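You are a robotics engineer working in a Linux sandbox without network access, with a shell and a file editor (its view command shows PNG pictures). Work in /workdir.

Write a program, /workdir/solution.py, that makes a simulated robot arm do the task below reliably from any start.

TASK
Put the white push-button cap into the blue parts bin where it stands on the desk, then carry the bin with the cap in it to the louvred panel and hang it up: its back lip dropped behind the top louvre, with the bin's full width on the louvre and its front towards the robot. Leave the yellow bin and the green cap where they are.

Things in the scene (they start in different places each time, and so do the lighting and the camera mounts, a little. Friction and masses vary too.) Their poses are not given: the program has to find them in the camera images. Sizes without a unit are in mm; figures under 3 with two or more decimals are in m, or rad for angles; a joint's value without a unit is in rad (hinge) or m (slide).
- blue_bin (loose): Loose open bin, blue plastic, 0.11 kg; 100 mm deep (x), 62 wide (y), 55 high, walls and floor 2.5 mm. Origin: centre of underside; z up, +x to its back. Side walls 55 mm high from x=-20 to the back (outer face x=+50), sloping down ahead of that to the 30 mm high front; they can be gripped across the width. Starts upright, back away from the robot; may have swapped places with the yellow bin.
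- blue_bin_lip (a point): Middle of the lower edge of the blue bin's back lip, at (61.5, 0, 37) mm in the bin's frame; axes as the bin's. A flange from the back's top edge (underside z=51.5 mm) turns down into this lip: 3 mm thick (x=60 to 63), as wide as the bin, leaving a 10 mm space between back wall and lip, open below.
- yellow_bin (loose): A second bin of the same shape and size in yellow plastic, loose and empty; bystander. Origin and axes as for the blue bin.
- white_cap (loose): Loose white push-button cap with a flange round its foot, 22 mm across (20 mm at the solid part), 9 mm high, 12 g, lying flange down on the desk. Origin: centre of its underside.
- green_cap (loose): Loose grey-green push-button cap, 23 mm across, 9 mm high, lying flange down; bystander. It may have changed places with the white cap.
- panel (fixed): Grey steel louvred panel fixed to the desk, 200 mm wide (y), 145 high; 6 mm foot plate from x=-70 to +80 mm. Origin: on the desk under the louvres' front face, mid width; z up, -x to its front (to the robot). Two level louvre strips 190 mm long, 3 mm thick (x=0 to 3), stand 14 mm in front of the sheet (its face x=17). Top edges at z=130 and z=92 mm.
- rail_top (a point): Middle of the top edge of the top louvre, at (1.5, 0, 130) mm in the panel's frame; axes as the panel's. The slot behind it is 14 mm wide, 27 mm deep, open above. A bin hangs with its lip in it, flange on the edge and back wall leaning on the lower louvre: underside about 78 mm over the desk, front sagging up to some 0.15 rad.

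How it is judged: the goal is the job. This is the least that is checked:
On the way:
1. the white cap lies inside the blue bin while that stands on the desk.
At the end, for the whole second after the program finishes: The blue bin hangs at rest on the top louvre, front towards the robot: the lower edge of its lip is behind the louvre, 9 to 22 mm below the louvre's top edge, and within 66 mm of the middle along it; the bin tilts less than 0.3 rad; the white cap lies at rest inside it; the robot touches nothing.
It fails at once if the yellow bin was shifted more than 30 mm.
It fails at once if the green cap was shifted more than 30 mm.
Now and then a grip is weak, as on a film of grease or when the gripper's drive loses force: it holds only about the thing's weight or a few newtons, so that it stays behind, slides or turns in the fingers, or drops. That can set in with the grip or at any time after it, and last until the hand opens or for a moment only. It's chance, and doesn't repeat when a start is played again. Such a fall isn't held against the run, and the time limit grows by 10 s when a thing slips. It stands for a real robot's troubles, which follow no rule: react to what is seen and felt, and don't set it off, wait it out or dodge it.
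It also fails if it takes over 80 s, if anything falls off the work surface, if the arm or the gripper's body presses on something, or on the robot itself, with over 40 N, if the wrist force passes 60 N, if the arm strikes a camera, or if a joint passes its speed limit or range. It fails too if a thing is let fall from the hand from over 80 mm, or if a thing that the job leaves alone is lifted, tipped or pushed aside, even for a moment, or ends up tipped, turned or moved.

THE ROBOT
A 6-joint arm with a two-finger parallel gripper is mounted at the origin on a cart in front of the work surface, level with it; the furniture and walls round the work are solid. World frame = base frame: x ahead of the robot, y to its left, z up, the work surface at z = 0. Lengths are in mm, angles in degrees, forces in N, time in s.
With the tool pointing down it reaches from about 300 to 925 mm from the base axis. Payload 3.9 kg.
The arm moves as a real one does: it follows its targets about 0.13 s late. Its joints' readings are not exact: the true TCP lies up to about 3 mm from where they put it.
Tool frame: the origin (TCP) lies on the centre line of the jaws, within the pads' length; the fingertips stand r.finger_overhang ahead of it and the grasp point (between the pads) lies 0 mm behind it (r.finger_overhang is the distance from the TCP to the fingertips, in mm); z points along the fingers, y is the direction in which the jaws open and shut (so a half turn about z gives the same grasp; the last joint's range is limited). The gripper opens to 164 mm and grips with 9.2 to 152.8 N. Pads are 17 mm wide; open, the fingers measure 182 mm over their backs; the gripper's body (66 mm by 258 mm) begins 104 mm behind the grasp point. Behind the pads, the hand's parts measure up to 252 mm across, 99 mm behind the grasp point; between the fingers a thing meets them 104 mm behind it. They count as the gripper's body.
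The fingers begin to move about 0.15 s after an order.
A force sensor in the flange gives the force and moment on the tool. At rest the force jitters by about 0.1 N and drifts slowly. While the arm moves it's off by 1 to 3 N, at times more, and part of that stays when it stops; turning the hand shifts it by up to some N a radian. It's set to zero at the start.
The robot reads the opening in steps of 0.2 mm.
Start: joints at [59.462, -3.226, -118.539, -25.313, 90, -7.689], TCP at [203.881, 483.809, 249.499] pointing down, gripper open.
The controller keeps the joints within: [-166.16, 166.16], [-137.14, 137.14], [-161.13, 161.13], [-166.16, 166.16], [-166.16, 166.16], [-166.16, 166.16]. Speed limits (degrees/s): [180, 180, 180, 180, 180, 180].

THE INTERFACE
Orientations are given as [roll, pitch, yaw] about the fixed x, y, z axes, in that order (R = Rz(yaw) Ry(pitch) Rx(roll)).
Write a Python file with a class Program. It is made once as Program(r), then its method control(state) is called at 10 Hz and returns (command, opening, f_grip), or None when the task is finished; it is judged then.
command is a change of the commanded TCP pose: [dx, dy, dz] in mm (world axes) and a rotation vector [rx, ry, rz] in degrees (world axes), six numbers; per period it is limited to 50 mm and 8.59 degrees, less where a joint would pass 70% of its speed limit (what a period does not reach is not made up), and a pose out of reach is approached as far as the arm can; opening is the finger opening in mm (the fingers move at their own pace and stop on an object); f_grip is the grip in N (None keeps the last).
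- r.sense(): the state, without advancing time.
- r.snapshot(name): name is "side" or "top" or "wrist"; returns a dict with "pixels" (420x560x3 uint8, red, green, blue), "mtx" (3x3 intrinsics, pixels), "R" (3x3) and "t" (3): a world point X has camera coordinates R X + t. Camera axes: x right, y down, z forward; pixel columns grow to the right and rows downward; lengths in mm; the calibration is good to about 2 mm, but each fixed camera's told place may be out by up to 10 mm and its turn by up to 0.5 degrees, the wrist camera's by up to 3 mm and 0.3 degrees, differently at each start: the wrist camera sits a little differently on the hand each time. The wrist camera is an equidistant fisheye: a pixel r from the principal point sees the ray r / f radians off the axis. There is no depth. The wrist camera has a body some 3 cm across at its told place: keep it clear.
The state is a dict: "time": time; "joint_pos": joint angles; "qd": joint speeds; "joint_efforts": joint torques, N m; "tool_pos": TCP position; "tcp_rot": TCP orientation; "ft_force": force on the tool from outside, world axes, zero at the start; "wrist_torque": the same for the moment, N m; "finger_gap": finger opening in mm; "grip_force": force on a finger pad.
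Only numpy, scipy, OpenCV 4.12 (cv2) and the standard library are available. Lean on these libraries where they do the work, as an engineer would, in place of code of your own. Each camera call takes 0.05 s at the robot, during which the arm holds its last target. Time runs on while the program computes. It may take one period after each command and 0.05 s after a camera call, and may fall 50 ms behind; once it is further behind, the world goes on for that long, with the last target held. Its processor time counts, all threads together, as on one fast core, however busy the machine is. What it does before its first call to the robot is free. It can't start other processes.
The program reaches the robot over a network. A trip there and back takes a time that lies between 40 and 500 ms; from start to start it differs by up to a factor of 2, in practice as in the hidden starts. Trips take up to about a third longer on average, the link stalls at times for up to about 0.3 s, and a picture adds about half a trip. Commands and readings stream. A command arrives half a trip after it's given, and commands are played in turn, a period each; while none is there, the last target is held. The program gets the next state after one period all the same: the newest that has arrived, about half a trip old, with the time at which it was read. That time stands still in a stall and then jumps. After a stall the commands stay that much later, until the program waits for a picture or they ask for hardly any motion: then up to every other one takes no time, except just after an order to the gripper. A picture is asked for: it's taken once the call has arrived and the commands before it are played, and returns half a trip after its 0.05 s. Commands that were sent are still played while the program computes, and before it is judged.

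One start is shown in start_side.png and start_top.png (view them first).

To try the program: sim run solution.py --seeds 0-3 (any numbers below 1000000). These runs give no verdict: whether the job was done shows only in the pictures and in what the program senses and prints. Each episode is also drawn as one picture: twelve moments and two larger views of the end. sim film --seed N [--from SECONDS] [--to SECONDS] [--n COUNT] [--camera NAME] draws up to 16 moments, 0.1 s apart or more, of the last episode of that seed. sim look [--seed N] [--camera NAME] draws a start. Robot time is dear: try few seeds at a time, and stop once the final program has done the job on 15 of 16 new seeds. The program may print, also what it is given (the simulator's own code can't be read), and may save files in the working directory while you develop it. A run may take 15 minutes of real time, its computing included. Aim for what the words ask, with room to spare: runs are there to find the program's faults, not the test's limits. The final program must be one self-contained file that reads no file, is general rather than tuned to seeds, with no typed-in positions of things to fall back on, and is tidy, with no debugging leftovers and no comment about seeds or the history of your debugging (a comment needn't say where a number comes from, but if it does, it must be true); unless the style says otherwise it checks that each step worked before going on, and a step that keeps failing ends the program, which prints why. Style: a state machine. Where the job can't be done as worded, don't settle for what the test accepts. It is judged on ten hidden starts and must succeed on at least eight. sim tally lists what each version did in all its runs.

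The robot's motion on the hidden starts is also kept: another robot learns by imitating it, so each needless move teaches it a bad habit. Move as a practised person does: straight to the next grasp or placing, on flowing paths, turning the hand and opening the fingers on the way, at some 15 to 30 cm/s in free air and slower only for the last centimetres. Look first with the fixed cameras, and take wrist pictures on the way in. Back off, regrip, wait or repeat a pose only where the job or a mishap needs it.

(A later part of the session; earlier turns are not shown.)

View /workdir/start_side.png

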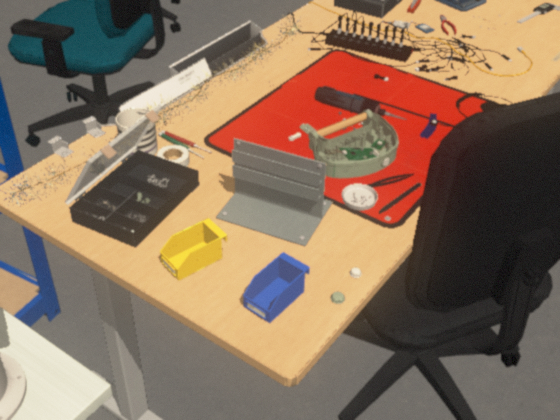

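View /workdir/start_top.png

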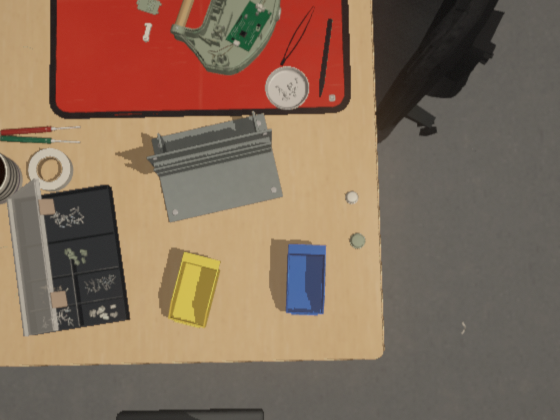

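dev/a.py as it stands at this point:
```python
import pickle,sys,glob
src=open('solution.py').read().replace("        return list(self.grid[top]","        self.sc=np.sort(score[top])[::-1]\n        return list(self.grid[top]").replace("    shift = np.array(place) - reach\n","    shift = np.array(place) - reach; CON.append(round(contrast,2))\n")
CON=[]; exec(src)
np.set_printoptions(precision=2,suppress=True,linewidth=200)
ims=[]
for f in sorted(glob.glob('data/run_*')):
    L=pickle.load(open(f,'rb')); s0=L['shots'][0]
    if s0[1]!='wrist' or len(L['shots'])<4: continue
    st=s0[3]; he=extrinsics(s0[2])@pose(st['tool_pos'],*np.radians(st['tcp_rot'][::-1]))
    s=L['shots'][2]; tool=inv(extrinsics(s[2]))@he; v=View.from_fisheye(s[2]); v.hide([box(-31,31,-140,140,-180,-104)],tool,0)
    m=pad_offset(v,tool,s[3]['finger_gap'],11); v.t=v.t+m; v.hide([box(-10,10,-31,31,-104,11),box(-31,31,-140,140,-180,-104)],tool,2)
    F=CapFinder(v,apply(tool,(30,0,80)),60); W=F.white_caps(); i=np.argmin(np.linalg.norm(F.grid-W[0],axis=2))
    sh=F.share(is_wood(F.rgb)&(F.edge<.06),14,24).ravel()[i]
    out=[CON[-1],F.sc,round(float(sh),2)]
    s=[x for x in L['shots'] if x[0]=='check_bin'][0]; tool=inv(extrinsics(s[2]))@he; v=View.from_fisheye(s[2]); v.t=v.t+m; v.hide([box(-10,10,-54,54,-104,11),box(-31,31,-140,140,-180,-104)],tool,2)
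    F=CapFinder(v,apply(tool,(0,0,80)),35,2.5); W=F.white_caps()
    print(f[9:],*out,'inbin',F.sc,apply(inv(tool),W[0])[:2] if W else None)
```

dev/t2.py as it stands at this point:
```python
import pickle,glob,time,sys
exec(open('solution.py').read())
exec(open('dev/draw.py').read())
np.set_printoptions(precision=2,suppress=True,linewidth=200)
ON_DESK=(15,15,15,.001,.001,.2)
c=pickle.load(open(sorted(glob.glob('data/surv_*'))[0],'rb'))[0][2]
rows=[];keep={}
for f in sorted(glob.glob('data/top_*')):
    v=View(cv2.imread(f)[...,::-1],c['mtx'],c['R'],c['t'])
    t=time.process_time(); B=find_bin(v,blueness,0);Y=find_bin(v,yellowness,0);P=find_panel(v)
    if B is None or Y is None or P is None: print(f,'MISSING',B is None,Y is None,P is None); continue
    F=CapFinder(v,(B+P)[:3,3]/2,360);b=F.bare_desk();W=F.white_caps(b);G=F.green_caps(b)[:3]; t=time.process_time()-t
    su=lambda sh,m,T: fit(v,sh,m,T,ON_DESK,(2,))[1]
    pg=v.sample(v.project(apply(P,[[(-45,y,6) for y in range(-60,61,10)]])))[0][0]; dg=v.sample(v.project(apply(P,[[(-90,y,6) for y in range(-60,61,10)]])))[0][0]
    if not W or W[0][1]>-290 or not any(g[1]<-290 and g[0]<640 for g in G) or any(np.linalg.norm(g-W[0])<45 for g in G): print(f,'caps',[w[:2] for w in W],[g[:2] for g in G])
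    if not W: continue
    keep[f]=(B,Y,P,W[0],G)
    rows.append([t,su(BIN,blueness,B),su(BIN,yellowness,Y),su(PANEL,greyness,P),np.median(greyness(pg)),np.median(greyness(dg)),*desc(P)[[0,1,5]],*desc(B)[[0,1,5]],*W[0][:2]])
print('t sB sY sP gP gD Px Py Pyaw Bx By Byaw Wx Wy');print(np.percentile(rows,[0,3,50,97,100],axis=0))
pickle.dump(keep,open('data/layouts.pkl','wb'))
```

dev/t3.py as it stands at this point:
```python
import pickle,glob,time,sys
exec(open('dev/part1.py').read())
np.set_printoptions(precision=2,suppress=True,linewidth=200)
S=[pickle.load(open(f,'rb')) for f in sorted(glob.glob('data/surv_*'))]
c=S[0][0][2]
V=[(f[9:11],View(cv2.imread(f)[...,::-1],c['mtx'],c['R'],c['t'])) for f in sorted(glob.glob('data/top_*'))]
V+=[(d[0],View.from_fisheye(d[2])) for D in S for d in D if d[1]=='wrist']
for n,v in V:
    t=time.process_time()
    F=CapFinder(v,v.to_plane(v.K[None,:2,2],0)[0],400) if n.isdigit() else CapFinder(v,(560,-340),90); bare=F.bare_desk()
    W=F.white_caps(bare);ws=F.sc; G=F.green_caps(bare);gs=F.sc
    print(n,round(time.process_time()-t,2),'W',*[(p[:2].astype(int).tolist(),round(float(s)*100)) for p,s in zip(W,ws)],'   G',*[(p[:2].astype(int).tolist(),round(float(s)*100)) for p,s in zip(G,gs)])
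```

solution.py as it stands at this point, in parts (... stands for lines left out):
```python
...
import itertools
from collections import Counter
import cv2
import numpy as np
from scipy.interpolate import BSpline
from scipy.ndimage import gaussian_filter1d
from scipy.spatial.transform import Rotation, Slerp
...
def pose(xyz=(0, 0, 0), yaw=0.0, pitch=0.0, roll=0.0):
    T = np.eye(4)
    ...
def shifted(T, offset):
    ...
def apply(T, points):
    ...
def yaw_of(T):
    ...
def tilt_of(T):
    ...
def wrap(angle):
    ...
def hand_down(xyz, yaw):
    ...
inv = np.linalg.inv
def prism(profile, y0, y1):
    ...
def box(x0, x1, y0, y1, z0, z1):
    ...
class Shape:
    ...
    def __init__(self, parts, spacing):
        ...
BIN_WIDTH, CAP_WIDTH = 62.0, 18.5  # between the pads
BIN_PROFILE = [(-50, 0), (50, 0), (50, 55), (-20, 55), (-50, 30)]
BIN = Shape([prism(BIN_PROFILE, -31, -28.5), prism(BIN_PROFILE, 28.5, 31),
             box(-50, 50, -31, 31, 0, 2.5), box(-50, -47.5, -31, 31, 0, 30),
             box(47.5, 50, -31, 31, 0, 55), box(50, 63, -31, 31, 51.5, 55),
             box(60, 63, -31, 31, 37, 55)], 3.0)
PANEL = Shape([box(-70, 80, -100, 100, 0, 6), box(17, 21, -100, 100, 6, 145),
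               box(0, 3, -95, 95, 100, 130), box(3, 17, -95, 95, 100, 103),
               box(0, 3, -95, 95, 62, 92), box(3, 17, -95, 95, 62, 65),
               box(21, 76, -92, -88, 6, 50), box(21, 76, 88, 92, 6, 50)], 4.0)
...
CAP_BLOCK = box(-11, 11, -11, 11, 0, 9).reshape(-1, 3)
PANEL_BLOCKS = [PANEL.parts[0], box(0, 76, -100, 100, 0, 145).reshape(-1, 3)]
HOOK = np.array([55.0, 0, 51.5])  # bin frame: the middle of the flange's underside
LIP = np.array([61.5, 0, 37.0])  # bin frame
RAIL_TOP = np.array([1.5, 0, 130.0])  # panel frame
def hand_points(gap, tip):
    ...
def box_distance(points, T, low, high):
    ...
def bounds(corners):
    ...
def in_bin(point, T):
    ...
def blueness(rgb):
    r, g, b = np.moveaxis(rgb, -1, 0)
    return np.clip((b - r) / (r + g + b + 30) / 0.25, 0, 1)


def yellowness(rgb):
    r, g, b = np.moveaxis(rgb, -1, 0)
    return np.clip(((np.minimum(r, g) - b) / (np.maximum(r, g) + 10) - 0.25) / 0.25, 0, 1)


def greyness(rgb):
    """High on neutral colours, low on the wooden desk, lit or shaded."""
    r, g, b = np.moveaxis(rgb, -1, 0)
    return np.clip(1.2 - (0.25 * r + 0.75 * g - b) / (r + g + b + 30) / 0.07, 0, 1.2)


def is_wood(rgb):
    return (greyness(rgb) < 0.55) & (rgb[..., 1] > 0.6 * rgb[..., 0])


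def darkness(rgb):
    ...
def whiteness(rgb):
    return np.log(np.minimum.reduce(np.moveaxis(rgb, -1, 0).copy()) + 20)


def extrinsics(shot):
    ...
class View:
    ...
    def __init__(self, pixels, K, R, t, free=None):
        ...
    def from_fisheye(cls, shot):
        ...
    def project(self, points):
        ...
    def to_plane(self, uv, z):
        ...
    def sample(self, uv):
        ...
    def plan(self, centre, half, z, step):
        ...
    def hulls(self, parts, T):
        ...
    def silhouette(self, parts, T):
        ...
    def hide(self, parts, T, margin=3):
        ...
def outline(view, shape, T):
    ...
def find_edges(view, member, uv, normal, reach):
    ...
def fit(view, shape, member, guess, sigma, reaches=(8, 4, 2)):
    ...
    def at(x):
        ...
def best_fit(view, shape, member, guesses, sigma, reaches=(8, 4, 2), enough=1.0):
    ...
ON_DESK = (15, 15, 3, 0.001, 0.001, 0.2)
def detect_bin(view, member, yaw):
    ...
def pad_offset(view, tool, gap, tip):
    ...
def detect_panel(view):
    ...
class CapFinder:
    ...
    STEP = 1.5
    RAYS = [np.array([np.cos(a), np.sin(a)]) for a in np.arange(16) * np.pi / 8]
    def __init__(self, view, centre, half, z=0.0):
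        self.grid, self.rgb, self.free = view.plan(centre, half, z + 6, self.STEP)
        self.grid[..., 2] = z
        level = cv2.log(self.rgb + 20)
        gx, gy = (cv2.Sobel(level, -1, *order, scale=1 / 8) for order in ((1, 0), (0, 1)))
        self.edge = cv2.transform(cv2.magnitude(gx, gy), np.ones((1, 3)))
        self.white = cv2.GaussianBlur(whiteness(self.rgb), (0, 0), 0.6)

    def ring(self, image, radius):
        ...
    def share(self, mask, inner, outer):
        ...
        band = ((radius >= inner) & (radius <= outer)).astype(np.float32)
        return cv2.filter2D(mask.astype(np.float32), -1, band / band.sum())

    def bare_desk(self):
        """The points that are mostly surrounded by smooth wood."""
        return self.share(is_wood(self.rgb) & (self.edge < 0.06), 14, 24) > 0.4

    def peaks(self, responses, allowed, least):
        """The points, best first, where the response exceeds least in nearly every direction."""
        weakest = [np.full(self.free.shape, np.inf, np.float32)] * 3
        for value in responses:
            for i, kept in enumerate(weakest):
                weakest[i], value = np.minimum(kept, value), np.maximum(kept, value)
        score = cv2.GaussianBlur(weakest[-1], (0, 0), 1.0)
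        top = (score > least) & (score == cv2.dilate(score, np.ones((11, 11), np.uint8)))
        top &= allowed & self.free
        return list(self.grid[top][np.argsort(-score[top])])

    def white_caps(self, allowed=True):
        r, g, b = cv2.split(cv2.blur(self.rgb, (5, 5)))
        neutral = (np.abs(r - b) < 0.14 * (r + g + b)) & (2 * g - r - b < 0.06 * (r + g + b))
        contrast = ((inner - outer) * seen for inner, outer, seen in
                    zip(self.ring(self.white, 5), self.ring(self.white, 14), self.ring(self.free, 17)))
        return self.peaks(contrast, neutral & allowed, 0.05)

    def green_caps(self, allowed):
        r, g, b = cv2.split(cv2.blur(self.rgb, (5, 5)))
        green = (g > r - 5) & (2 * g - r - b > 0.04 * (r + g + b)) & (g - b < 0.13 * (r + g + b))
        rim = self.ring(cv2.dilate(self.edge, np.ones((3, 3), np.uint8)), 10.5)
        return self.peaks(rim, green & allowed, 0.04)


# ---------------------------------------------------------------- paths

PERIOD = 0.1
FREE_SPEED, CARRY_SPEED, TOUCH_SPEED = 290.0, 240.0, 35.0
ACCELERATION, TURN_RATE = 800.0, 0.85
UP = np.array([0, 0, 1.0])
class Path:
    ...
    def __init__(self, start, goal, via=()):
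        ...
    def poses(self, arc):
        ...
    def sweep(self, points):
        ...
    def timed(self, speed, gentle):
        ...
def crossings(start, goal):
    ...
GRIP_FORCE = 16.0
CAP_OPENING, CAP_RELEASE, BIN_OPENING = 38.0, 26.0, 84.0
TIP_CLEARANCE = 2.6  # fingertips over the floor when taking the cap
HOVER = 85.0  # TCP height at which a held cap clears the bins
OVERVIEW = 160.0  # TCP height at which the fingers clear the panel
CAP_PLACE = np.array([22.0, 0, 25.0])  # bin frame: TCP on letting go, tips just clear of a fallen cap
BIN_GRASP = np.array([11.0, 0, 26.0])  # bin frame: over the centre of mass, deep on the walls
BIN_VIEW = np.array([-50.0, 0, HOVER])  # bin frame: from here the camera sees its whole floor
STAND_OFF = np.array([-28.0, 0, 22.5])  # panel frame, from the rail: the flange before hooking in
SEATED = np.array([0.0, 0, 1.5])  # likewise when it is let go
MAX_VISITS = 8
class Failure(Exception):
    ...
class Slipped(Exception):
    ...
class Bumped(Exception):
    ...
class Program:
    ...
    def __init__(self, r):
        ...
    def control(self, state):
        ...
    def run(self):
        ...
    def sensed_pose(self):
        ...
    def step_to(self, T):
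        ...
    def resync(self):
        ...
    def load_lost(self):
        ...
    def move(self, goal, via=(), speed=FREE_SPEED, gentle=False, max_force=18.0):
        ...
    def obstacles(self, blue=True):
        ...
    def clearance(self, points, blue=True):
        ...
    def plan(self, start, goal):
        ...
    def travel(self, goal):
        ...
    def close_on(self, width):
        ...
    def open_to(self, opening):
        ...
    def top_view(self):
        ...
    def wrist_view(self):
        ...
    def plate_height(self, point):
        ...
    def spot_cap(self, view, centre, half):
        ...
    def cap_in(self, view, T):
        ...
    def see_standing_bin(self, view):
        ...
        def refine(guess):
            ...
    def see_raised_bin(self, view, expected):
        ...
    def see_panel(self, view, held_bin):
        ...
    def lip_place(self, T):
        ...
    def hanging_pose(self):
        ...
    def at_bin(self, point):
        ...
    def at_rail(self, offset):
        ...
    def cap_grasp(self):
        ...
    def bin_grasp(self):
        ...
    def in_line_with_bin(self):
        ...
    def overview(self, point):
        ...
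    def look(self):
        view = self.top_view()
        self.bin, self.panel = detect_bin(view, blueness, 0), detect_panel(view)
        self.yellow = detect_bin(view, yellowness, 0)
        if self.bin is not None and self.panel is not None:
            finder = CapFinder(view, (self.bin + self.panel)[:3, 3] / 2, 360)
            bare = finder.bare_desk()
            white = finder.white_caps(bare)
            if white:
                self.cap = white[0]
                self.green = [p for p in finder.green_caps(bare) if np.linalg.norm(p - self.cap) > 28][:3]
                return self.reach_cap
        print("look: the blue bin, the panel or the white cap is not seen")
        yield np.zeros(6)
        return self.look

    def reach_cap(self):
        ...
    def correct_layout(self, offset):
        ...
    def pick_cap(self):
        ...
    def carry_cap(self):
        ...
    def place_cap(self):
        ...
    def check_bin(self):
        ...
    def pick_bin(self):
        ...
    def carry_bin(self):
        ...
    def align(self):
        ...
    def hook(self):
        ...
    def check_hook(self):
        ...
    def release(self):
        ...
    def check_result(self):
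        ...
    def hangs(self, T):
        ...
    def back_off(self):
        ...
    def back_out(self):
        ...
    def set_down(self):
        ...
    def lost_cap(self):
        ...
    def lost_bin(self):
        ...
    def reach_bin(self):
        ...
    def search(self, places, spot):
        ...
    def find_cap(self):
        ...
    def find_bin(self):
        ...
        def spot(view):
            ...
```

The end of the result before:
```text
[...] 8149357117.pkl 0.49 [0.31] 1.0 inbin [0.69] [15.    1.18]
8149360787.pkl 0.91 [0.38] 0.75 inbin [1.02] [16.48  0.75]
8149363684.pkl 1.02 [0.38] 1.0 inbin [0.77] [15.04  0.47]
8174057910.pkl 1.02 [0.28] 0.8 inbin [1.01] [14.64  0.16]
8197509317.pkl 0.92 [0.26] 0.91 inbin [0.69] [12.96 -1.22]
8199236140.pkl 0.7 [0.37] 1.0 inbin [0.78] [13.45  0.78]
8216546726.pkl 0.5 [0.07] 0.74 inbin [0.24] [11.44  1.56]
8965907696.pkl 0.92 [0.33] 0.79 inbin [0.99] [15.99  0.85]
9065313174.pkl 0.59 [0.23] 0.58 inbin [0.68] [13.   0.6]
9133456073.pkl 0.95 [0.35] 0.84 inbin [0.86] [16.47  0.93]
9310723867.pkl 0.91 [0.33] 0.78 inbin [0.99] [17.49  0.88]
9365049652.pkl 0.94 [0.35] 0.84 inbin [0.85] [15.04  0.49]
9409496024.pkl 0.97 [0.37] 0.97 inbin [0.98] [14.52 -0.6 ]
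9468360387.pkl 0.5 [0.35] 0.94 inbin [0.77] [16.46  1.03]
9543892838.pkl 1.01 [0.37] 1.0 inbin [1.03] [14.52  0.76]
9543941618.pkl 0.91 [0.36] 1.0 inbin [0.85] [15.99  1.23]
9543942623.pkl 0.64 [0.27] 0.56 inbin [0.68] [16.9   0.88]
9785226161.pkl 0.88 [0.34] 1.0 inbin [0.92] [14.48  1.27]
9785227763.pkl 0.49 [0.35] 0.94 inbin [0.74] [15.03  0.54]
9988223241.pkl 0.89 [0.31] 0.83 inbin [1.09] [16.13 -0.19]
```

```bash
cd /workdir; python3 - <<'E'
import pickle,cv2,numpy as np
L=pickle.load(open('data/run_8216546726.pkl','rb'))
I=[s[2]['pixels'][:280,:,::-1] for s in L['shots'][2:8]]
z=cv2.resize(I[0][170:230,255:325],(560,480),interpolation=cv2.INTER_NEAREST)[100:380]
cv2.imwrite('dev/m.png',np.vstack([np.hstack([I[0],z,I[2]]),np.hstack(I[3:6])]))
print(L['shots'][2][2]['pixels'][185:215:3,270:310:4].transpose(2,0,1))
E
```

View /workdir/dev/m.png

```text
[[[175 174 177 177 176 177 178 187 189 190]
  [176 177 177 178 177 178 184 186 190 189]
  [223 247 252 247 247 243 184 172 188 188]
  [252 253 253 253 253 253 253 187 179 186]
  [253 253 253 253 253 253 252 218 182 175]
  [253 253 253 253 253 253 252 249 183 181]
  [253 253 253 253 253 253 253 253 245 194]
  [253 253 253 253 253 253 253 253 253 253]
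  [253 253 253 253 253 253 253 253 253 253]
  [253 253 253 253 253 253 253 253 253 253]]

 [[131 132 134 136 134 134 151 163 166 167]
  [133 134 135 136 135 136 154 162 166 166]
  [173 211 225 215 213 203 143 147 163 165]
  [227 229 228 230 229 230 229 157 154 161]
  [227 228 228 230 230 230 226 168 143 139]
  [227 228 228 230 230 229 227 219 137 137]
  [227 228 230 231 230 229 229 231 206 146]
  [228 229 229 231 230 228 231 231 229 228]
  [228 229 229 231 231 230 231 230 229 229]
  [228 230 230 230 230 229 232 231 230 230]]

 [[ 92  93  96  97  96  95 131 146 148 150]
  [ 94  95  95  97  96  97 132 144 148 148]
  [121 147 160 154 150 142 104 130 145 146]
  [162 163 164 169 166 166 165 136 135 143]
  [162 164 164 169 168 165 163 122 111 112]
  [163 164 164 167 169 166 165 158  99  97]
  [161 166 167 169 169 166 166 171 144 104]
  [162 166 164 169 168 165 168 170 164 164]
  [164 166 164 169 170 167 170 168 164 165]
  [163 166 165 167 169 165 170 168 166 167]]]
```

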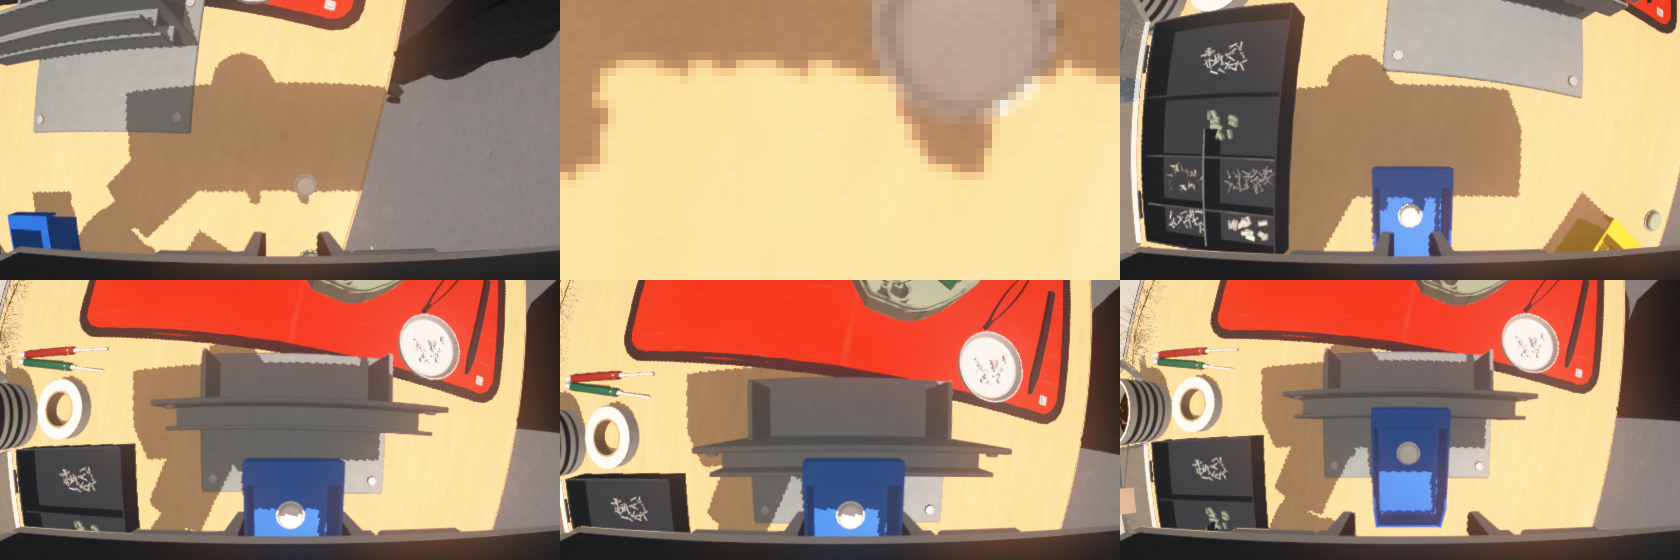

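```bash
cd /workdir; python3 - <<'E'
s=open('solution.py').read()
def rep(a,b,n=1):
    global s
    assert s.count(a)>=1,a
    s=s.replace(a,b)
rep('''def greyness(rgb):
    """High on neutral colours, low on the wooden desk, lit or shaded."""
    r, g, b = np.moveaxis(rgb, -1, 0)
    return np.clip(1.2 - (0.25 * r + 0.75 * g - b) / (r + g + b + 30) / 0.07, 0, 1.2)
''','''def warmth(rgb):
    """Near 0 on grey and white, near 0.1 on the wooden desk, lit or shaded."""
    r, g, b = np.moveaxis(rgb, -1, 0)
    return (0.25 * r + 0.75 * g - b) / (r + g + b + 30)


def greyness(rgb):
    return np.clip(1.2 - warmth(rgb) / 0.07, 0, 1.2)
''')
rep("    return np.log(np.minimum.reduce(np.moveaxis(rgb, -1, 0).copy()) + 20)","    r, g, b = np.moveaxis(rgb, -1, 0)\n    return np.log(np.minimum(np.minimum(r, g), b) + 20)")
rep("        self.white = cv2.GaussianBlur(whiteness(self.rgb), (0, 0), 0.6)\n","")
a=s.index("    def white_caps"); b=s.index("    def green_caps")
s=s[:a]+'''    def white_caps(self, allowed=True):
        """Neutral discs that are brighter or, as at the edge of a shadow, paler than their surroundings."""
        r, g, b = cv2.split(cv2.blur(self.rgb, (5, 5)))
        neutral = (np.abs(r - b) < 0.14 * (r + g + b)) & (2 * g - r - b < 0.06 * (r + g + b))
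        level = np.dstack([whiteness(self.rgb), -3 * np.abs(warmth(self.rgb))])
        level = cv2.GaussianBlur(level, (0, 0), 0.6)
        lit = r + g + b > 200
        contrast = (np.maximum(*cv2.split(inner - outer)) * seen for inner, outer, seen in
                    zip(self.ring(level, 5), self.ring(level, 14), self.ring(self.free, 17)))
        return self.peaks(contrast, neutral & lit & allowed, 0.06)

'''+s[b:]
open('solution.py','w').write(s)
E
export OMP_NUM_THREADS=1 OPENBLAS_NUM_THREADS=1; python3 dev/a.py; sed -i 's/find_bin/detect_bin/g;s/find_panel/detect_panel/g' dev/t2.py; sed -i "s/^exec(open('solution.py').read())/exec(open('solution.py').read().replace('        return list(self.grid[top]','        self.sc=np.sort(score[top])[::-1]\\\\n        return list(self.grid[top]'))/; s/W=F.white_caps(b);/W=F.white_caps(b);sc=np.r_[F.sc,0,0];/; s/\*W\[0\]\[:2\]\])/*W[0][:2],sc[0],sc[1]\/sc[0]])/" dev/t2.py; python3 dev/t2.py
```

```text
76708580.pkl 0.96 [0.27] 0.64 inbin [0.77] [14.73  2.38]
7891005281.pkl 0.87 [0.37 0.09] 0.81 inbin [0.89] [16.37  0.59]
7891150774.pkl 0.93 [0.3] 0.98 inbin [0.98] [14.5  -1.07]
7891397014.pkl 0.86 [0.36] 0.88 inbin [0.88] [14.64  0.43]
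7893075255.pkl 0.67 [0.35] 0.89 inbin [0.58 0.1 ] [14.63  0.61]
8149357117.pkl 0.49 [0.31] 1.0 inbin [0.69] [15.    1.18]
8149360787.pkl 0.91 [0.38] 0.75 inbin [1.02] [16.48  0.75]
8149363684.pkl 1.02 [0.38] 1.0 inbin [0.77] [15.04  0.47]
8174057910.pkl 1.02 [0.28] 0.8 inbin [1.01] [14.64  0.16]
8197509317.pkl 0.92 [0.26] 0.91 inbin [0.69] [12.96 -1.22]
8199236140.pkl 0.7 [0.37] 1.0 inbin [0.78] [13.45  0.78]
8216546726.pkl 0.5 [0.17] 0.82 inbin [0.24] [11.44  1.56]
8965907696.pkl 0.92 [0.33] 0.79 inbin [0.99] [15.99  0.85]
9065313174.pkl 0.59 [0.25] 0.66 inbin [0.68 0.1 ] [13.   0.6]
9133456073.pkl 0.95 [0.36] 0.84 inbin [0.86] [16.47  0.93]
9310723867.pkl 0.91 [0.34] 0.78 inbin [0.99] [17.49  0.88]
9365049652.pkl 0.94 [0.35] 0.84 inbin [0.85] [15.04  0.49]
9409496024.pkl 0.97 [0.37] 0.97 inbin [0.98] [14.52 -0.6 ]
9468360387.pkl 0.5 [0.35] 0.94 inbin [0.77] [16.46  1.03]
9543892838.pkl 1.01 [0.37] 1.0 inbin [1.03] [14.52  0.76]
9543941618.pkl 0.91 [0.36] 1.0 inbin [0.85] [15.99  1.23]
9543942623.pkl 0.64 [0.27] 0.56 inbin [0.68] [16.9   0.88]
9785226161.pkl 0.88 [0.34] 1.0 inbin [0.92] [14.48  1.27]
9785227763.pkl 0.49 [0.35] 0.94 inbin [0.74] [15.03  0.54]
9988223241.pkl 0.89 [0.31] 0.83 inbin [1.09] [16.13 -0.19]
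data/top_130.png caps [array([ 497.11, -315.29]), array([378.61, 227.71]), array([594.61, -27.29]), array([ 713.11, -207.29])] [array([ 581.11, -318.29]), array([ 497.11, -298.79])]
t sB sY sP gP gD Px Py Pyaw Bx By Byaw Wx Wy
[[   0.28    0.67    0.67    0.76    0.75    0.    599.83 -160.51  -14.09  385.68 -289.95  -13.58  453.66 -385.21    0.13    0.  ]
 [   0.3     0.81    0.75    0.79    0.83    0.    607.25 -150.32  -13.51  391.5  -282.49  -11.35  459.82 -379.79    0.15    0.  ]
 [   0.35    0.94    0.9     0.9     1.05    0.    637.55  -88.45   -1.84  420.59 -225.75    4.48  509.32 -347.85    0.23    0.43]
 [   0.59    1.      0.99    0.97    1.2     0.23  665.19  -20.98   10.5   446.8   -49.75   21.07  582.18 -317.74    0.27    0.78]
 [   1.06    1.      1.      0.97    1.2     0.31  668.8    -8.     11.86  450.31  -31.73   22.6   590.78 -310.51    0.28    0.85]]
```

```bash
cd /workdir; cat > dev/t5.py <<'E'
import pickle,glob
exec(open('solution.py').read().replace('        return list(self.grid[top]','        self.sc=np.sort(score[top])[::-1]\n        return list(self.grid[top]'))
np.set_printoptions(precision=2,suppress=True,linewidth=200)
K=pickle.load(open('data/layouts.pkl','rb'));c=pickle.load(open(sorted(glob.glob('data/surv_*'))[0],'rb'))[0][2]
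m=[]
for f,(B,Y,P,W,G) in K.items():
    v=View(cv2.imread(f)[...,::-1],c['mtx'],c['R'],c['t']);F=CapFinder(v,(B+P)[:3,3]/2,360);W=F.white_caps(F.bare_desk())
    sh=F.share(is_wood(F.rgb)&(F.edge<.06),14,24);g=lambda p:sh.ravel()[np.argmin(np.linalg.norm(F.grid-p,axis=2))]
    m.append(g(W[0]))
    if len(W)>1 and F.sc[1]/F.sc[0]>.65: print(f,F.sc[:2],W[1],g(W[0]).round(2),g(W[1]).round(2))
print(np.percentile(m,[0,3,10,50]))
E
OMP_NUM_THREADS=1 python3 dev/t5.py
```

```text
data/top_100.png [0.23 0.16] [ 691.   -165.07    0.  ] 0.97 0.47
data/top_11.png [0.24 0.19] [ 644.47 -201.13    0.  ] 0.78 0.47
data/top_15.png [0.14 0.12] [ 692.61 -161.54    0.  ] 0.63 0.47
data/top_154.png [0.25 0.2 ] [ 685.72 -166.08    0.  ] 0.56 0.43
data/top_163.png [0.26 0.19] [ 581.42 -248.69    0.  ] 0.88 0.4
data/top_167.png [0.23 0.18] [ 654.17 -177.42    0.  ] 0.99 0.52
data/top_20.png [0.24 0.2 ] [696.33   8.86   0.  ] 0.52 0.45
data/top_23.png [0.26 0.19] [655.94 153.65   0.  ] 0.73 0.47
data/top_28.png [0.24 0.16] [ 696.78 -123.74    0.  ] 0.95 0.46
data/top_32.png [0.13 0.1 ] [364.39 222.07   0.  ] 0.83 0.57
data/top_43.png [0.23 0.17] [663.62 149.69   0.  ] 0.98 0.5
data/top_46.png [0.24 0.16] [676.33 142.53   0.  ] 0.97 0.4
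data/top_61.png [0.18 0.12] [574.34  11.79   0.  ] 0.86 0.41
data/top_78.png [0.16 0.1 ] [ 479.64 -339.08    0.  ] 0.99 0.8
data/top_83.png [0.22 0.17] [680.78 137.88   0.  ] 0.98 0.44
data/top_92.png [0.23 0.17] [658.12 141.72   0.  ] 1.0 0.41
data/top_94.png [0.24 0.2 ] [ 684.58 -175.54    0.  ] 0.94 0.46
data/top_95.png [0.13 0.1 ] [380.65 224.41   0.  ] 0.62 0.56
[0.52 0.63 0.81 0.97]
```

```bash
cd /workdir; python3 - <<'E'
s=open('solution.py').read()
def rep(a,b,n=1):
    global s
    assert s.count(a)>=1,a
    s=s.replace(a,b)
rep('''        """The points that are mostly surrounded by smooth wood."""
        return self.share(is_wood(self.rgb) & (self.edge < 0.06), 14, 24) > 0.4''','''        """For every point, the share of smooth wood round it; 0 where that is little."""
        share = self.share(is_wood(self.rgb) & (self.edge < 0.06), 14, 24)
        return share * (share > 0.4)''')
rep('''def peaks(self, responses, allowed, least):
        """The points, best first, where the response exceeds least in nearly every direction."""''','''def peaks(self, responses, weight, least):
        """The points where the response exceeds least in nearly every direction, best weighted first."""''')
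rep('''        top &= allowed & self.free
        return list(self.grid[top][np.argsort(-score[top])])''','''        top &= (weight > 0) & self.free
        return list(self.grid[top][np.argsort(-(score * weight)[top])])''')
rep("def white_caps(self, allowed=True)","def white_caps(self, weight=1.0)")
rep("neutral & lit & allowed","(neutral & lit) * weight")
rep("def green_caps(self, allowed)","def green_caps(self, weight)")
rep("green & allowed","green * weight")
rep("white = finder.white_caps(bare)\n","white = [p for p in finder.white_caps(bare) if not self.plate_height(p)]\n")
open('solution.py','w').write(s)
E
sed -i 's/self.sc=np.sort(score\[top\])/self.sc=np.sort((score*weight)[top])/' dev/t2.py; OMP_NUM_THREADS=1 OPENBLAS_NUM_THREADS=1 python3 dev/t2.py; sed -n '/^class CapFinder/,/def spot_cap/p' solution.py
```

```text
data/top_130.png caps [array([ 497.11, -315.29]), array([378.61, 227.71]), array([594.61, -27.29]), array([ 713.11, -207.29])] [array([ 581.11, -318.29]), array([ 497.11, -298.79])]
t sB sY sP gP gD Px Py Pyaw Bx By Byaw Wx Wy
[[   0.29    0.67    0.67    0.76    0.75    0.    599.83 -160.51  -14.09  385.68 -289.95  -13.58  453.66 -385.21    0.08    0.  ]
 [   0.3     0.81    0.75    0.79    0.83    0.    607.25 -150.32  -13.51  391.5  -282.49  -11.35  459.82 -379.79    0.12    0.  ]
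 [   0.34    0.94    0.9     0.9     1.05    0.    637.55  -88.45   -1.84  420.59 -225.75    4.48  509.32 -347.85    0.22    0.29]
 [   0.57    1.      0.99    0.97    1.2     0.23  665.19  -20.98   10.5   446.8   -49.75   21.07  582.18 -317.74    0.27    0.58]
 [   1.06    1.      1.      0.97    1.2     0.31  668.8    -8.     11.86  450.31  -31.73   22.6   590.78 -310.51    0.28    0.75]]
class CapFinder:
    """Looks for caps round centre on a floor at height z, in a plan view of that floor."""

    STEP = 1.5
    RAYS = [np.array([np.cos(a), np.sin(a)]) for a in np.arange(16) * np.pi / 8]

    def __init__(self, view, centre, half, z=0.0):
        self.grid, self.rgb, self.free = view.plan(centre, half, z + 6, self.STEP)
        self.grid[..., 2] = z
        level = cv2.log(self.rgb + 20)
        gx, gy = (cv2.Sobel(level, -1, *order, scale=1 / 8) for order in ((1, 0), (0, 1)))
        self.edge = cv2.transform(cv2.magnitude(gx, gy), np.ones((1, 3)))

    def ring(self, image, radius):
        """For each direction, the image's value that far out from every point."""
        return (np.roll(image, np.round(ray * radius / self.STEP).astype(int), (0, 1)) for ray in self.RAYS)

    def share(self, mask, inner, outer):
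        """For every point, the share of a band round it that the mask covers."""
        radius = np.hypot(*np.mgrid[-16:17, -16:17]) * self.STEP
        band = ((radius >= inner) & (radius <= outer)).astype(np.float32)
        return cv2.filter2D(mask.astype(np.float32), -1, band / band.sum())

    def bare_desk(self):
        """For every point, the share of smooth wood round it; 0 where that is little."""
        share = self.share(is_wood(self.rgb) & (self.edge < 0.06), 14, 24)
        return share * (share > 0.4)

    def peaks(self, responses, weight, least):
        """The points where the response exceeds least in nearly every direction, best weighted first."""
        weakest = [np.full(self.free.shape, np.inf, np.float32)] * 3
        for value in responses:
            for i, kept in enumerate(weakest):
                weakest[i], value = np.minimum(kept, value), np.maximum(kept, value)
        score = cv2.GaussianBlur(weakest[-1], (0, 0), 1.0)
        top = (score > least) & (score == cv2.dilate(score, np.ones((11, 11), np.uint8)))
        top &= (weight > 0) & self.free
        return list(self.grid[top][np.argsort(-(score * weight)[top])])

    def white_caps(self, weight=1.0):
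        """Neutral discs that are brighter or, as at the edge of a shadow, paler than their surroundings."""
        r, g, b = cv2.split(cv2.blur(self.rgb, (5, 5)))
        neutral = (np.abs(r - b) < 0.14 * (r + g + b)) & (2 * g - r - b < 0.06 * (r + g + b))
        level = np.dstack([whiteness(self.rgb), -3 * np.abs(warmth(self.rgb))])
        level = cv2.GaussianBlur(level, (0, 0), 0.6)
        lit = r + g + b > 200
        contrast = (np.maximum(*cv2.split(inner - outer)) * seen for inner, outer, seen in
                    zip(self.ring(level, 5), self.ring(level, 14), self.ring(self.free, 17)))
        return self.peaks(contrast, (neutral & lit) * weight, 0.06)

    def green_caps(self, weight):
        r, g, b = cv2.split(cv2.blur(self.rgb, (5, 5)))
        green = (g > r - 5) & (2 * g - r - b > 0.04 * (r + g + b)) & (g - b < 0.13 * (r + g + b))
        rim = self.ring(cv2.dilate(self.edge, np.ones((3, 3), np.uint8)), 10.5)
        return self.peaks(rim, green * weight, 0.04)


# ---------------------------------------------------------------- paths

PERIOD = 0.1
FREE_SPEED, CARRY_SPEED, TOUCH_SPEED = 290.0, 240.0, 35.0
ACCELERATION, TURN_RATE = 800.0, 0.85
UP = np.array([0, 0, 1.0])


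class Path:
    """A smooth way between two tool poses, drawn towards the points in via."""

    def __init__(self, start, goal, via=()):
        controls = np.array([start[:3, 3], *via, goal[:3, 3]])
        degree = min(2, len(controls) - 1)
        knots = np.r_[[0] * degree, np.linspace(0, 1, len(controls) - degree + 1), [1] * degree]
        self.points = BSpline(knots, controls, degree)(np.linspace(0, 1, 150))
        self.arc = np.r_[0, np.cumsum(np.linalg.norm(np.diff(self.points, axis=0), axis=1) + 1e-6)]
        self.length = self.arc[-1]
        ends = Rotation.from_matrix([start[:3, :3], goal[:3, :3]])
        self.turn = Slerp([0, 1], ends)
        # Tilting about the TCP swings the whole arm, so it counts for more than a turn about z.
        self.angle = np.linalg.norm((ends[1] * ends[0].inv()).as_rotvec() * (2.2, 2.2, 1))

    def poses(self, arc):
        T = np.tile(np.eye(4), (len(arc), 1, 1))
        u = np.clip(arc / self.length, 0, 1)
        T[:, :3, :3] = self.turn(u * u * (3 - 2 * u)).as_matrix()
        T[:, :3, 3] = np.column_stack([np.interp(arc, self.arc, axis) for axis in self.points.T])
        return T

    def sweep(self, points):
        """Where points of the tool frame pass, at even steps along the way."""
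        T = self.poses(np.linspace(0, self.length, 30))
        return points @ T[:, :3, :3].transpose(0, 2, 1) + T[:, None, :3, 3]

    def timed(self, speed, gentle):
        """One pose a period, slowing for bends and, if gentle, for the last centimetres."""
        arc, ds = np.linspace(0, self.length, 200, retstep=True)
        xyz = gaussian_filter1d(self.poses(arc)[:, :3, 3], 2, axis=0, mode="nearest")
        bend = np.pad(np.linalg.norm(np.diff(xyz, 2, axis=0), axis=1)[8:-8], 9) / ds ** 2
        v = np.minimum(speed, np.sqrt(0.7 * ACCELERATION / (bend + 1e-9)))
        if gentle:
            v = np.minimum(v, TOUCH_SPEED + 5 * (self.length - arc))
        v[[0, -1]] = 0
        v = np.sqrt((v ** 2 + 2 * ACCELERATION * np.abs(arc[:, None] - arc)).min(1))
        t = np.r_[0, np.cumsum(2 * ds / (v[1:] + v[:-1]))]
        u = arc / self.length
        peak_turn = (self.angle * 6 * u * (1 - u) * v / self.length).max()
        steps = int(np.ceil(t[-1] * max(1, peak_turn / TURN_RATE) / PERIOD))
        progress = np.interp(np.linspace(0, t[-1], steps + 1), t, arc)
        return self.poses((progress + np.r_[progress[1:], self.length]) / 2)


def crossings(start, goal):
    """Via points for the ways from start to goal that are worth trying."""
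    p, q = start[:3, 3], goal[:3, 3]
    top = max(p[2], q[2])
    a, b = np.r_[p[:2], top], np.r_[q[:2], top]
    aside = np.cross(UP, b - a) / max(np.linalg.norm(b - a), 150)
    yield [a] if top - p[2] > 10 else [a + 0.7 * (b - a)]
    for early, bow in itertools.product((0.35, 0.12), (0, 45, -45)):
        yield [a, a + early * (b - a + 2 * bow * aside), a + 0.7 * (b - a) + bow * aside]
    yield [a - 10 * UP, a + 4 * UP, a + 0.3 * (b - a) + 4 * UP]
    for extra in (35, 110):
        yield [a + extra * UP + share * (b - a) for share in (0, 0.2, 0.8, 1)]


# ---------------------------------------------------------------- the job

GRIP_FORCE = 16.0
CAP_OPENING, CAP_RELEASE, BIN_OPENING = 38.0, 26.0, 84.0
TIP_CLEARANCE = 2.6  # fingertips over the floor when taking the cap
HOVER = 85.0  # TCP height at which a held cap clears the bins
OVERVIEW = 160.0  # TCP height at which the fingers clear the panel
CAP_PLACE = np.array([22.0, 0, 25.0])  # bin frame: TCP on letting go, tips just clear of a fallen cap
BIN_GRASP = np.array([11.0, 0, 26.0])  # bin frame: over the centre of mass, deep on the walls
BIN_VIEW = np.array([-50.0, 0, HOVER])  # bin frame: from here the camera sees its whole floor
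STAND_OFF = np.array([-28.0, 0, 22.5])  # panel frame, from the rail: the flange before hooking in
SEATED = np.array([0.0, 0, 1.5])  # likewise when it is let go
MAX_VISITS = 8


class Failure(Exception):
    """The job cannot go on."""


class Slipped(Exception):
    """The fingers have lost what they held."""


class Bumped(Exception):
    """The hand has met something."""


class Program:
    """A state machine: each state is a generator that yields commands and returns the next state.

    look > reach_cap > pick_cap > carry_cap > place_cap > check_bin > pick_bin > carry_bin
    > align > hook > check_hook > release > check_result.  The states for mishaps rejoin
    that chain.
    """

    def __init__(self, r):
        self.r = r
        self.tip = r.finger_overhang
        self.state = r.sense()
        self.home = self.target = self.sensed_pose()
        self.opening = self.state["finger_gap"]
        self.held = None  # width of the thing in the fingers
        self.hand_eye = extrinsics(r.snapshot("wrist")) @ self.home  # as told, read at rest
        self.mount_error = None  # of the wrist camera, from the fingertips
        self.top_error = None  # of the top camera, from the wrist camera
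        self.last_held = None  # where the TCP was when the fingers last held their load
        self.cap = self.bin = self.yellow = self.panel = None
        self.green = []
        self.grip = None  # the held bin's pose in the tool frame
        self.cap_found_in_bin = False
        self.cap_misses = 0
        self.shifts = 0  # corrections at the louvre since the bin was gripped
        self.commands = self.run()

    def control(self, state):
        self.state = state
        command = next(self.commands, None)
        return None if command is None else (command, self.opening, GRIP_FORCE)

    def run(self):
        state, visits = self.look, Counter()
        try:
            while state:
                visits[state] += 1
                if visits[state] > MAX_VISITS:
                    raise Failure("this step keeps failing")
                try:
                    state = yield from state()
                except Slipped:
                    print(f"{state.__name__}: lost the grip")
                    state = self.lost_cap if self.held == CAP_WIDTH else self.lost_bin
                    self.held = None
                except Bumped:
                    print(f"{state.__name__}: met something")
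                    state = self.back_off
        except Failure as why:
            print(f"Stopped in {state.__name__}: {why}.")

    # ------------------------------------------------------------ moving

    def sensed_pose(self):
        return pose(self.state["tool_pos"], *np.radians(self.state["tcp_rot"][::-1]))

    def step_to(self, T):
        turn = Rotation.from_matrix(T[:3, :3] @ self.target[:3, :3].T).as_rotvec(degrees=True)
        command = np.r_[T[:3, 3] - self.target[:3, 3], turn]
        self.target = T
        return command

    def resync(self):
        """With the arm at rest, drop any part of the commands that the controller did not follow."""
        if np.abs(self.state["qd"]).max() < 1 and np.linalg.norm(self.state["tool_pos"] - self.target[:3, 3]) > 3:
            self.target = self.sensed_pose()

    def load_lost(self):
        if self.held and self.state["finger_gap"] > self.held - 3:
            self.last_held = np.array(self.state["tool_pos"])
        return bool(self.held) and self.state["finger_gap"] < self.held - 6

    def move(self, goal, via=(), speed=FREE_SPEED, gentle=False, max_force=18.0):
        """Follow a path, watching the finger gap and the wrist force."""
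        poses = Path(self.target, goal, via).timed(speed, gentle)
        rest = np.array(self.state["ft_force"])
        for i, T in enumerate(poses):
            yield self.step_to(T)
            force = self.state["ft_force"]
            if np.linalg.norm(force - rest) > max_force and np.linalg.norm(force) > np.linalg.norm(rest):
                for back in poses[max(i - 5, 0):i][::-1]:
                    yield self.step_to(back)
                raise Bumped
            if self.load_lost():
                if i + 1 < len(poses):
                    ahead = poses[i + 1][:3, 3] - T[:3, 3]
                    for share in (0.6, 0.25):
                        yield self.step_to(shifted(self.target, share * ahead))
                raise Slipped

    def obstacles(self, blue=True):
        """The known things as boxes: (pose, low corner, high corner)."""
        boxes = [(self.panel, *bounds(part)) for part in PANEL_BLOCKS]
        boxes += [(pose(point), *bounds(CAP_BLOCK)) for point in self.green]
        for T in (self.yellow, self.bin if blue else None):
            if T is not None:
                boxes += [(T, *bounds(part)) for part in BIN.parts]
        return boxes

    def clearance(self, points, blue=True):
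        """Distance of sets of points (last but one axis) from the known things."""
        return np.min([box_distance(points, *b).min(-1) for b in self.obstacles(blue)], axis=0)

    def plan(self, start, goal):
        """Via points of the shortest clear way; if possible the blue bin does not pass over the yellow one."""
        load = np.empty((0, 3))
        if self.held == CAP_WIDTH:
            load = CAP_BLOCK + (self.tip - 5) * UP
        elif self.held == BIN_WIDTH:
            load = apply(self.grip, BIN.points[::14])
        points = np.vstack([hand_points(self.held or self.opening, self.tip), load])
        ways = []
        for via in crossings(start, goal):
            path = Path(start, goal, via)
            cost = path.length
            if self.held == BIN_WIDTH and self.yellow is not None:
                shadow = path.sweep(load) * (1, 1, 0) + 25 * UP
                cost *= 1 + np.mean(box_distance(shadow, self.yellow, *bounds(BIN.corners)).min(-1) < 5)
            ways.append((cost, path, via))
        for _, path, via in sorted(ways, key=lambda way: way[0]):
            room = self.clearance(path.sweep(points), blue=self.held != BIN_WIDTH)
            if room.min() > min(9, 0.8 * room[0] - 1, 0.8 * room[-1] - 1):
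                return via
        raise Failure("there is no clear way")

    def travel(self, goal):
        yield from self.move(goal, self.plan(self.target, goal), CARRY_SPEED if self.held else FREE_SPEED)

    def close_on(self, width):
        """Close the fingers; returns whether they stopped on a thing of this width."""
        self.opening = width - 15
        for _ in range(25):
            before = self.state
            yield np.zeros(6)
            gap = self.state["finger_gap"]
            stopped = self.state["time"] > before["time"] and abs(gap - before["finger_gap"]) < 0.3
            if abs(gap - width) < 4 and (stopped or self.state["grip_force"] > GRIP_FORCE / 2):
                self.held, self.last_held = width, self.target[:3, 3]
                self.resync()
                return True
            if gap < width - 6:
                break
        return False

    def open_to(self, opening):
        self.opening, self.held = opening, None
        enough = min(self.state["finger_gap"] + 3, opening - 1)
        for _ in range(25):
            yield np.zeros(6)
            if self.state["finger_gap"] > enough:
                return
        raise Failure("the fingers do not open")

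    # ------------------------------------------------------------ seeing

    def top_view(self):
        shot = self.r.snapshot("top")
        correction = 0 if self.top_error is None else shot["R"] @ self.top_error
        return View(shot["pixels"], shot["mtx"], shot["R"], shot["t"] - correction)

    def wrist_view(self):
        """A wrist picture with the hand masked out, and the tool's pose when it was taken."""
        shot = self.r.snapshot("wrist")
        self.state = self.r.sense()
        if self.load_lost():
            raise Slipped
        gap = self.state["finger_gap"]
        tool = inv(extrinsics(shot)) @ self.hand_eye
        view = View.from_fisheye(shot)
        view.hide([box(-31, 31, -140, 140, -180, -104)], tool, 0)
        if self.mount_error is None and abs(gap - self.opening) < 1:
            self.mount_error = pad_offset(view, tool, gap, self.tip)
        if self.mount_error is not None:
            view.t = view.t + self.mount_error
        span = max(gap, self.opening) / 2 + 12
        view.hide([box(-10, 10, -span, span, -104, self.tip), box(-31, 31, -140, 140, -180, -104)], tool, 2)
        return view, tool

    def plate_height(self, point):
        """Height of the surface at this place: the panel's foot plate or the desk."""
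        x, y, _ = apply(inv(self.panel), point)
        return 6.0 if -73 < x < 83 and abs(y) < 103 else 0.0

    def spot_cap(self, view, centre, half):
```

```bash
cd /workdir; python3 - <<'E'
s=open('solution.py').read()
def rep(a,b,n=1):
    global s
    assert s.count(a)>=1,a
    s=s.replace(a,b)
rep("lit = r + g + b > 200","lit = r + g + b > 150")
rep('''            if room.min() > min(9, 0.8 * room[0] - 1, 0.8 * room[-1] - 1):''','''            ends = min(room[0], room[-1])
            if room.min() > min(9, ends - 0.2 * abs(ends) - 1):''')
rep('''        view.hide([box(-31, 31, -140, 140, -180, -104)], tool, 0)''','''        body = box(-31, 31, -140, 140, -180, -104)
        view.hide([body], tool, 0)''')
rep('''self.tip), box(-31, 31, -140, 140, -180, -104)], tool, 2)''','''self.tip), body], tool, 2)''')
rep('''        return self.poses((progress''','''        # Averaging neighbouring steps softens the start and the stop.
        return self.poses((progress''')
open('solution.py','w').write(s)
E
sim run solution.py --seeds 1000-1007
```

```text
seed 1000: ran (19.87 s, 1.36 s of it while the program computed)
  peaks (forces smoothed over 0.04 s; joint_speed as a share of its limit): {'wrist_N': 2.9, 'joint_speed': 0.26}
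  printed:
    Done: the bin hangs on the top louvre with the cap in it.
seed 1001: ran (19.46 s, 0.84 s of it while the program computed)
  peaks (forces smoothed over 0.04 s; joint_speed as a share of its limit): {'wrist_N': 3.92, 'joint_speed': 0.24}
  printed:
    Done: the bin hangs on the top louvre with the cap in it.
seed 1002: ran (20.13 s, 0.4 s of it while the program computed)
  peaks (forces smoothed over 0.04 s; joint_speed as a share of its limit): {'wrist_N': 4.98, 'joint_speed': 0.27}
  printed:
    Done: the bin hangs on the top louvre with the cap in it.
seed 1003: ran (17.99 s, 0.69 s of it while the program computed)
  peaks (forces smoothed over 0.04 s; joint_speed as a share of its limit): {'wrist_N': 4.22, 'joint_speed': 0.26}
  printed:
    Done: the bin hangs on the top louvre with the cap in it.
seed 1004: ran (17.85 s, 0.16 s of it while the program computed)
  peaks (forces smoothed over 0.04 s; joint_speed as a share of its limit): {'wrist_N': 2.88, 'joint_speed': 0.27}
  printed:
    Done: the bin hangs on the top louvre with the cap in it.
seed 1005: ran (18.07 s, 0.14 s of it while the program computed)
  peaks (forces smoothed over 0.04 s; joint_speed as a share of its limit): {'wrist_N': 4.63, 'joint_speed': 0.26}
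  printed:
    Done: the bin hangs on the top louvre with the cap in it.
seed 1006: ran (20.84 s, 1.53 s of it while the program computed)
  peaks (forces smoothed over 0.04 s; joint_speed as a share of its limit): {'wrist_N': 3.84, 'joint_speed': 0.26}
  printed:
    Done: the bin hangs on the top louvre with the cap in it.
seed 1007: ran (19.94 s, 0.44 s of it while the program computed)
  peaks (forces smoothed over 0.04 s; joint_speed as a share of its limit): {'wrist_N': 5.1, 'joint_speed': 0.28}
  printed:
    Done: the bin hangs on the top louvre with the cap in it.
seed 1000 drawn, picture: /workdir/pics/film_46_1000.png
seed 1001 drawn, picture: /workdir/pics/film_46_1001.png
seed 1002 drawn, picture: /workdir/pics/film_46_1002.png
seed 1003 drawn, picture: /workdir/pics/film_46_1003.png
seed 1004 drawn, picture: /workdir/pics/film_46_1004.png
seed 1005 drawn, picture: /workdir/pics/film_46_1005.png
seed 1006 drawn, picture: /workdir/pics/film_46_1006.png
seed 1007 drawn, picture: /workdir/pics/film_46_1007.png
8 run
```

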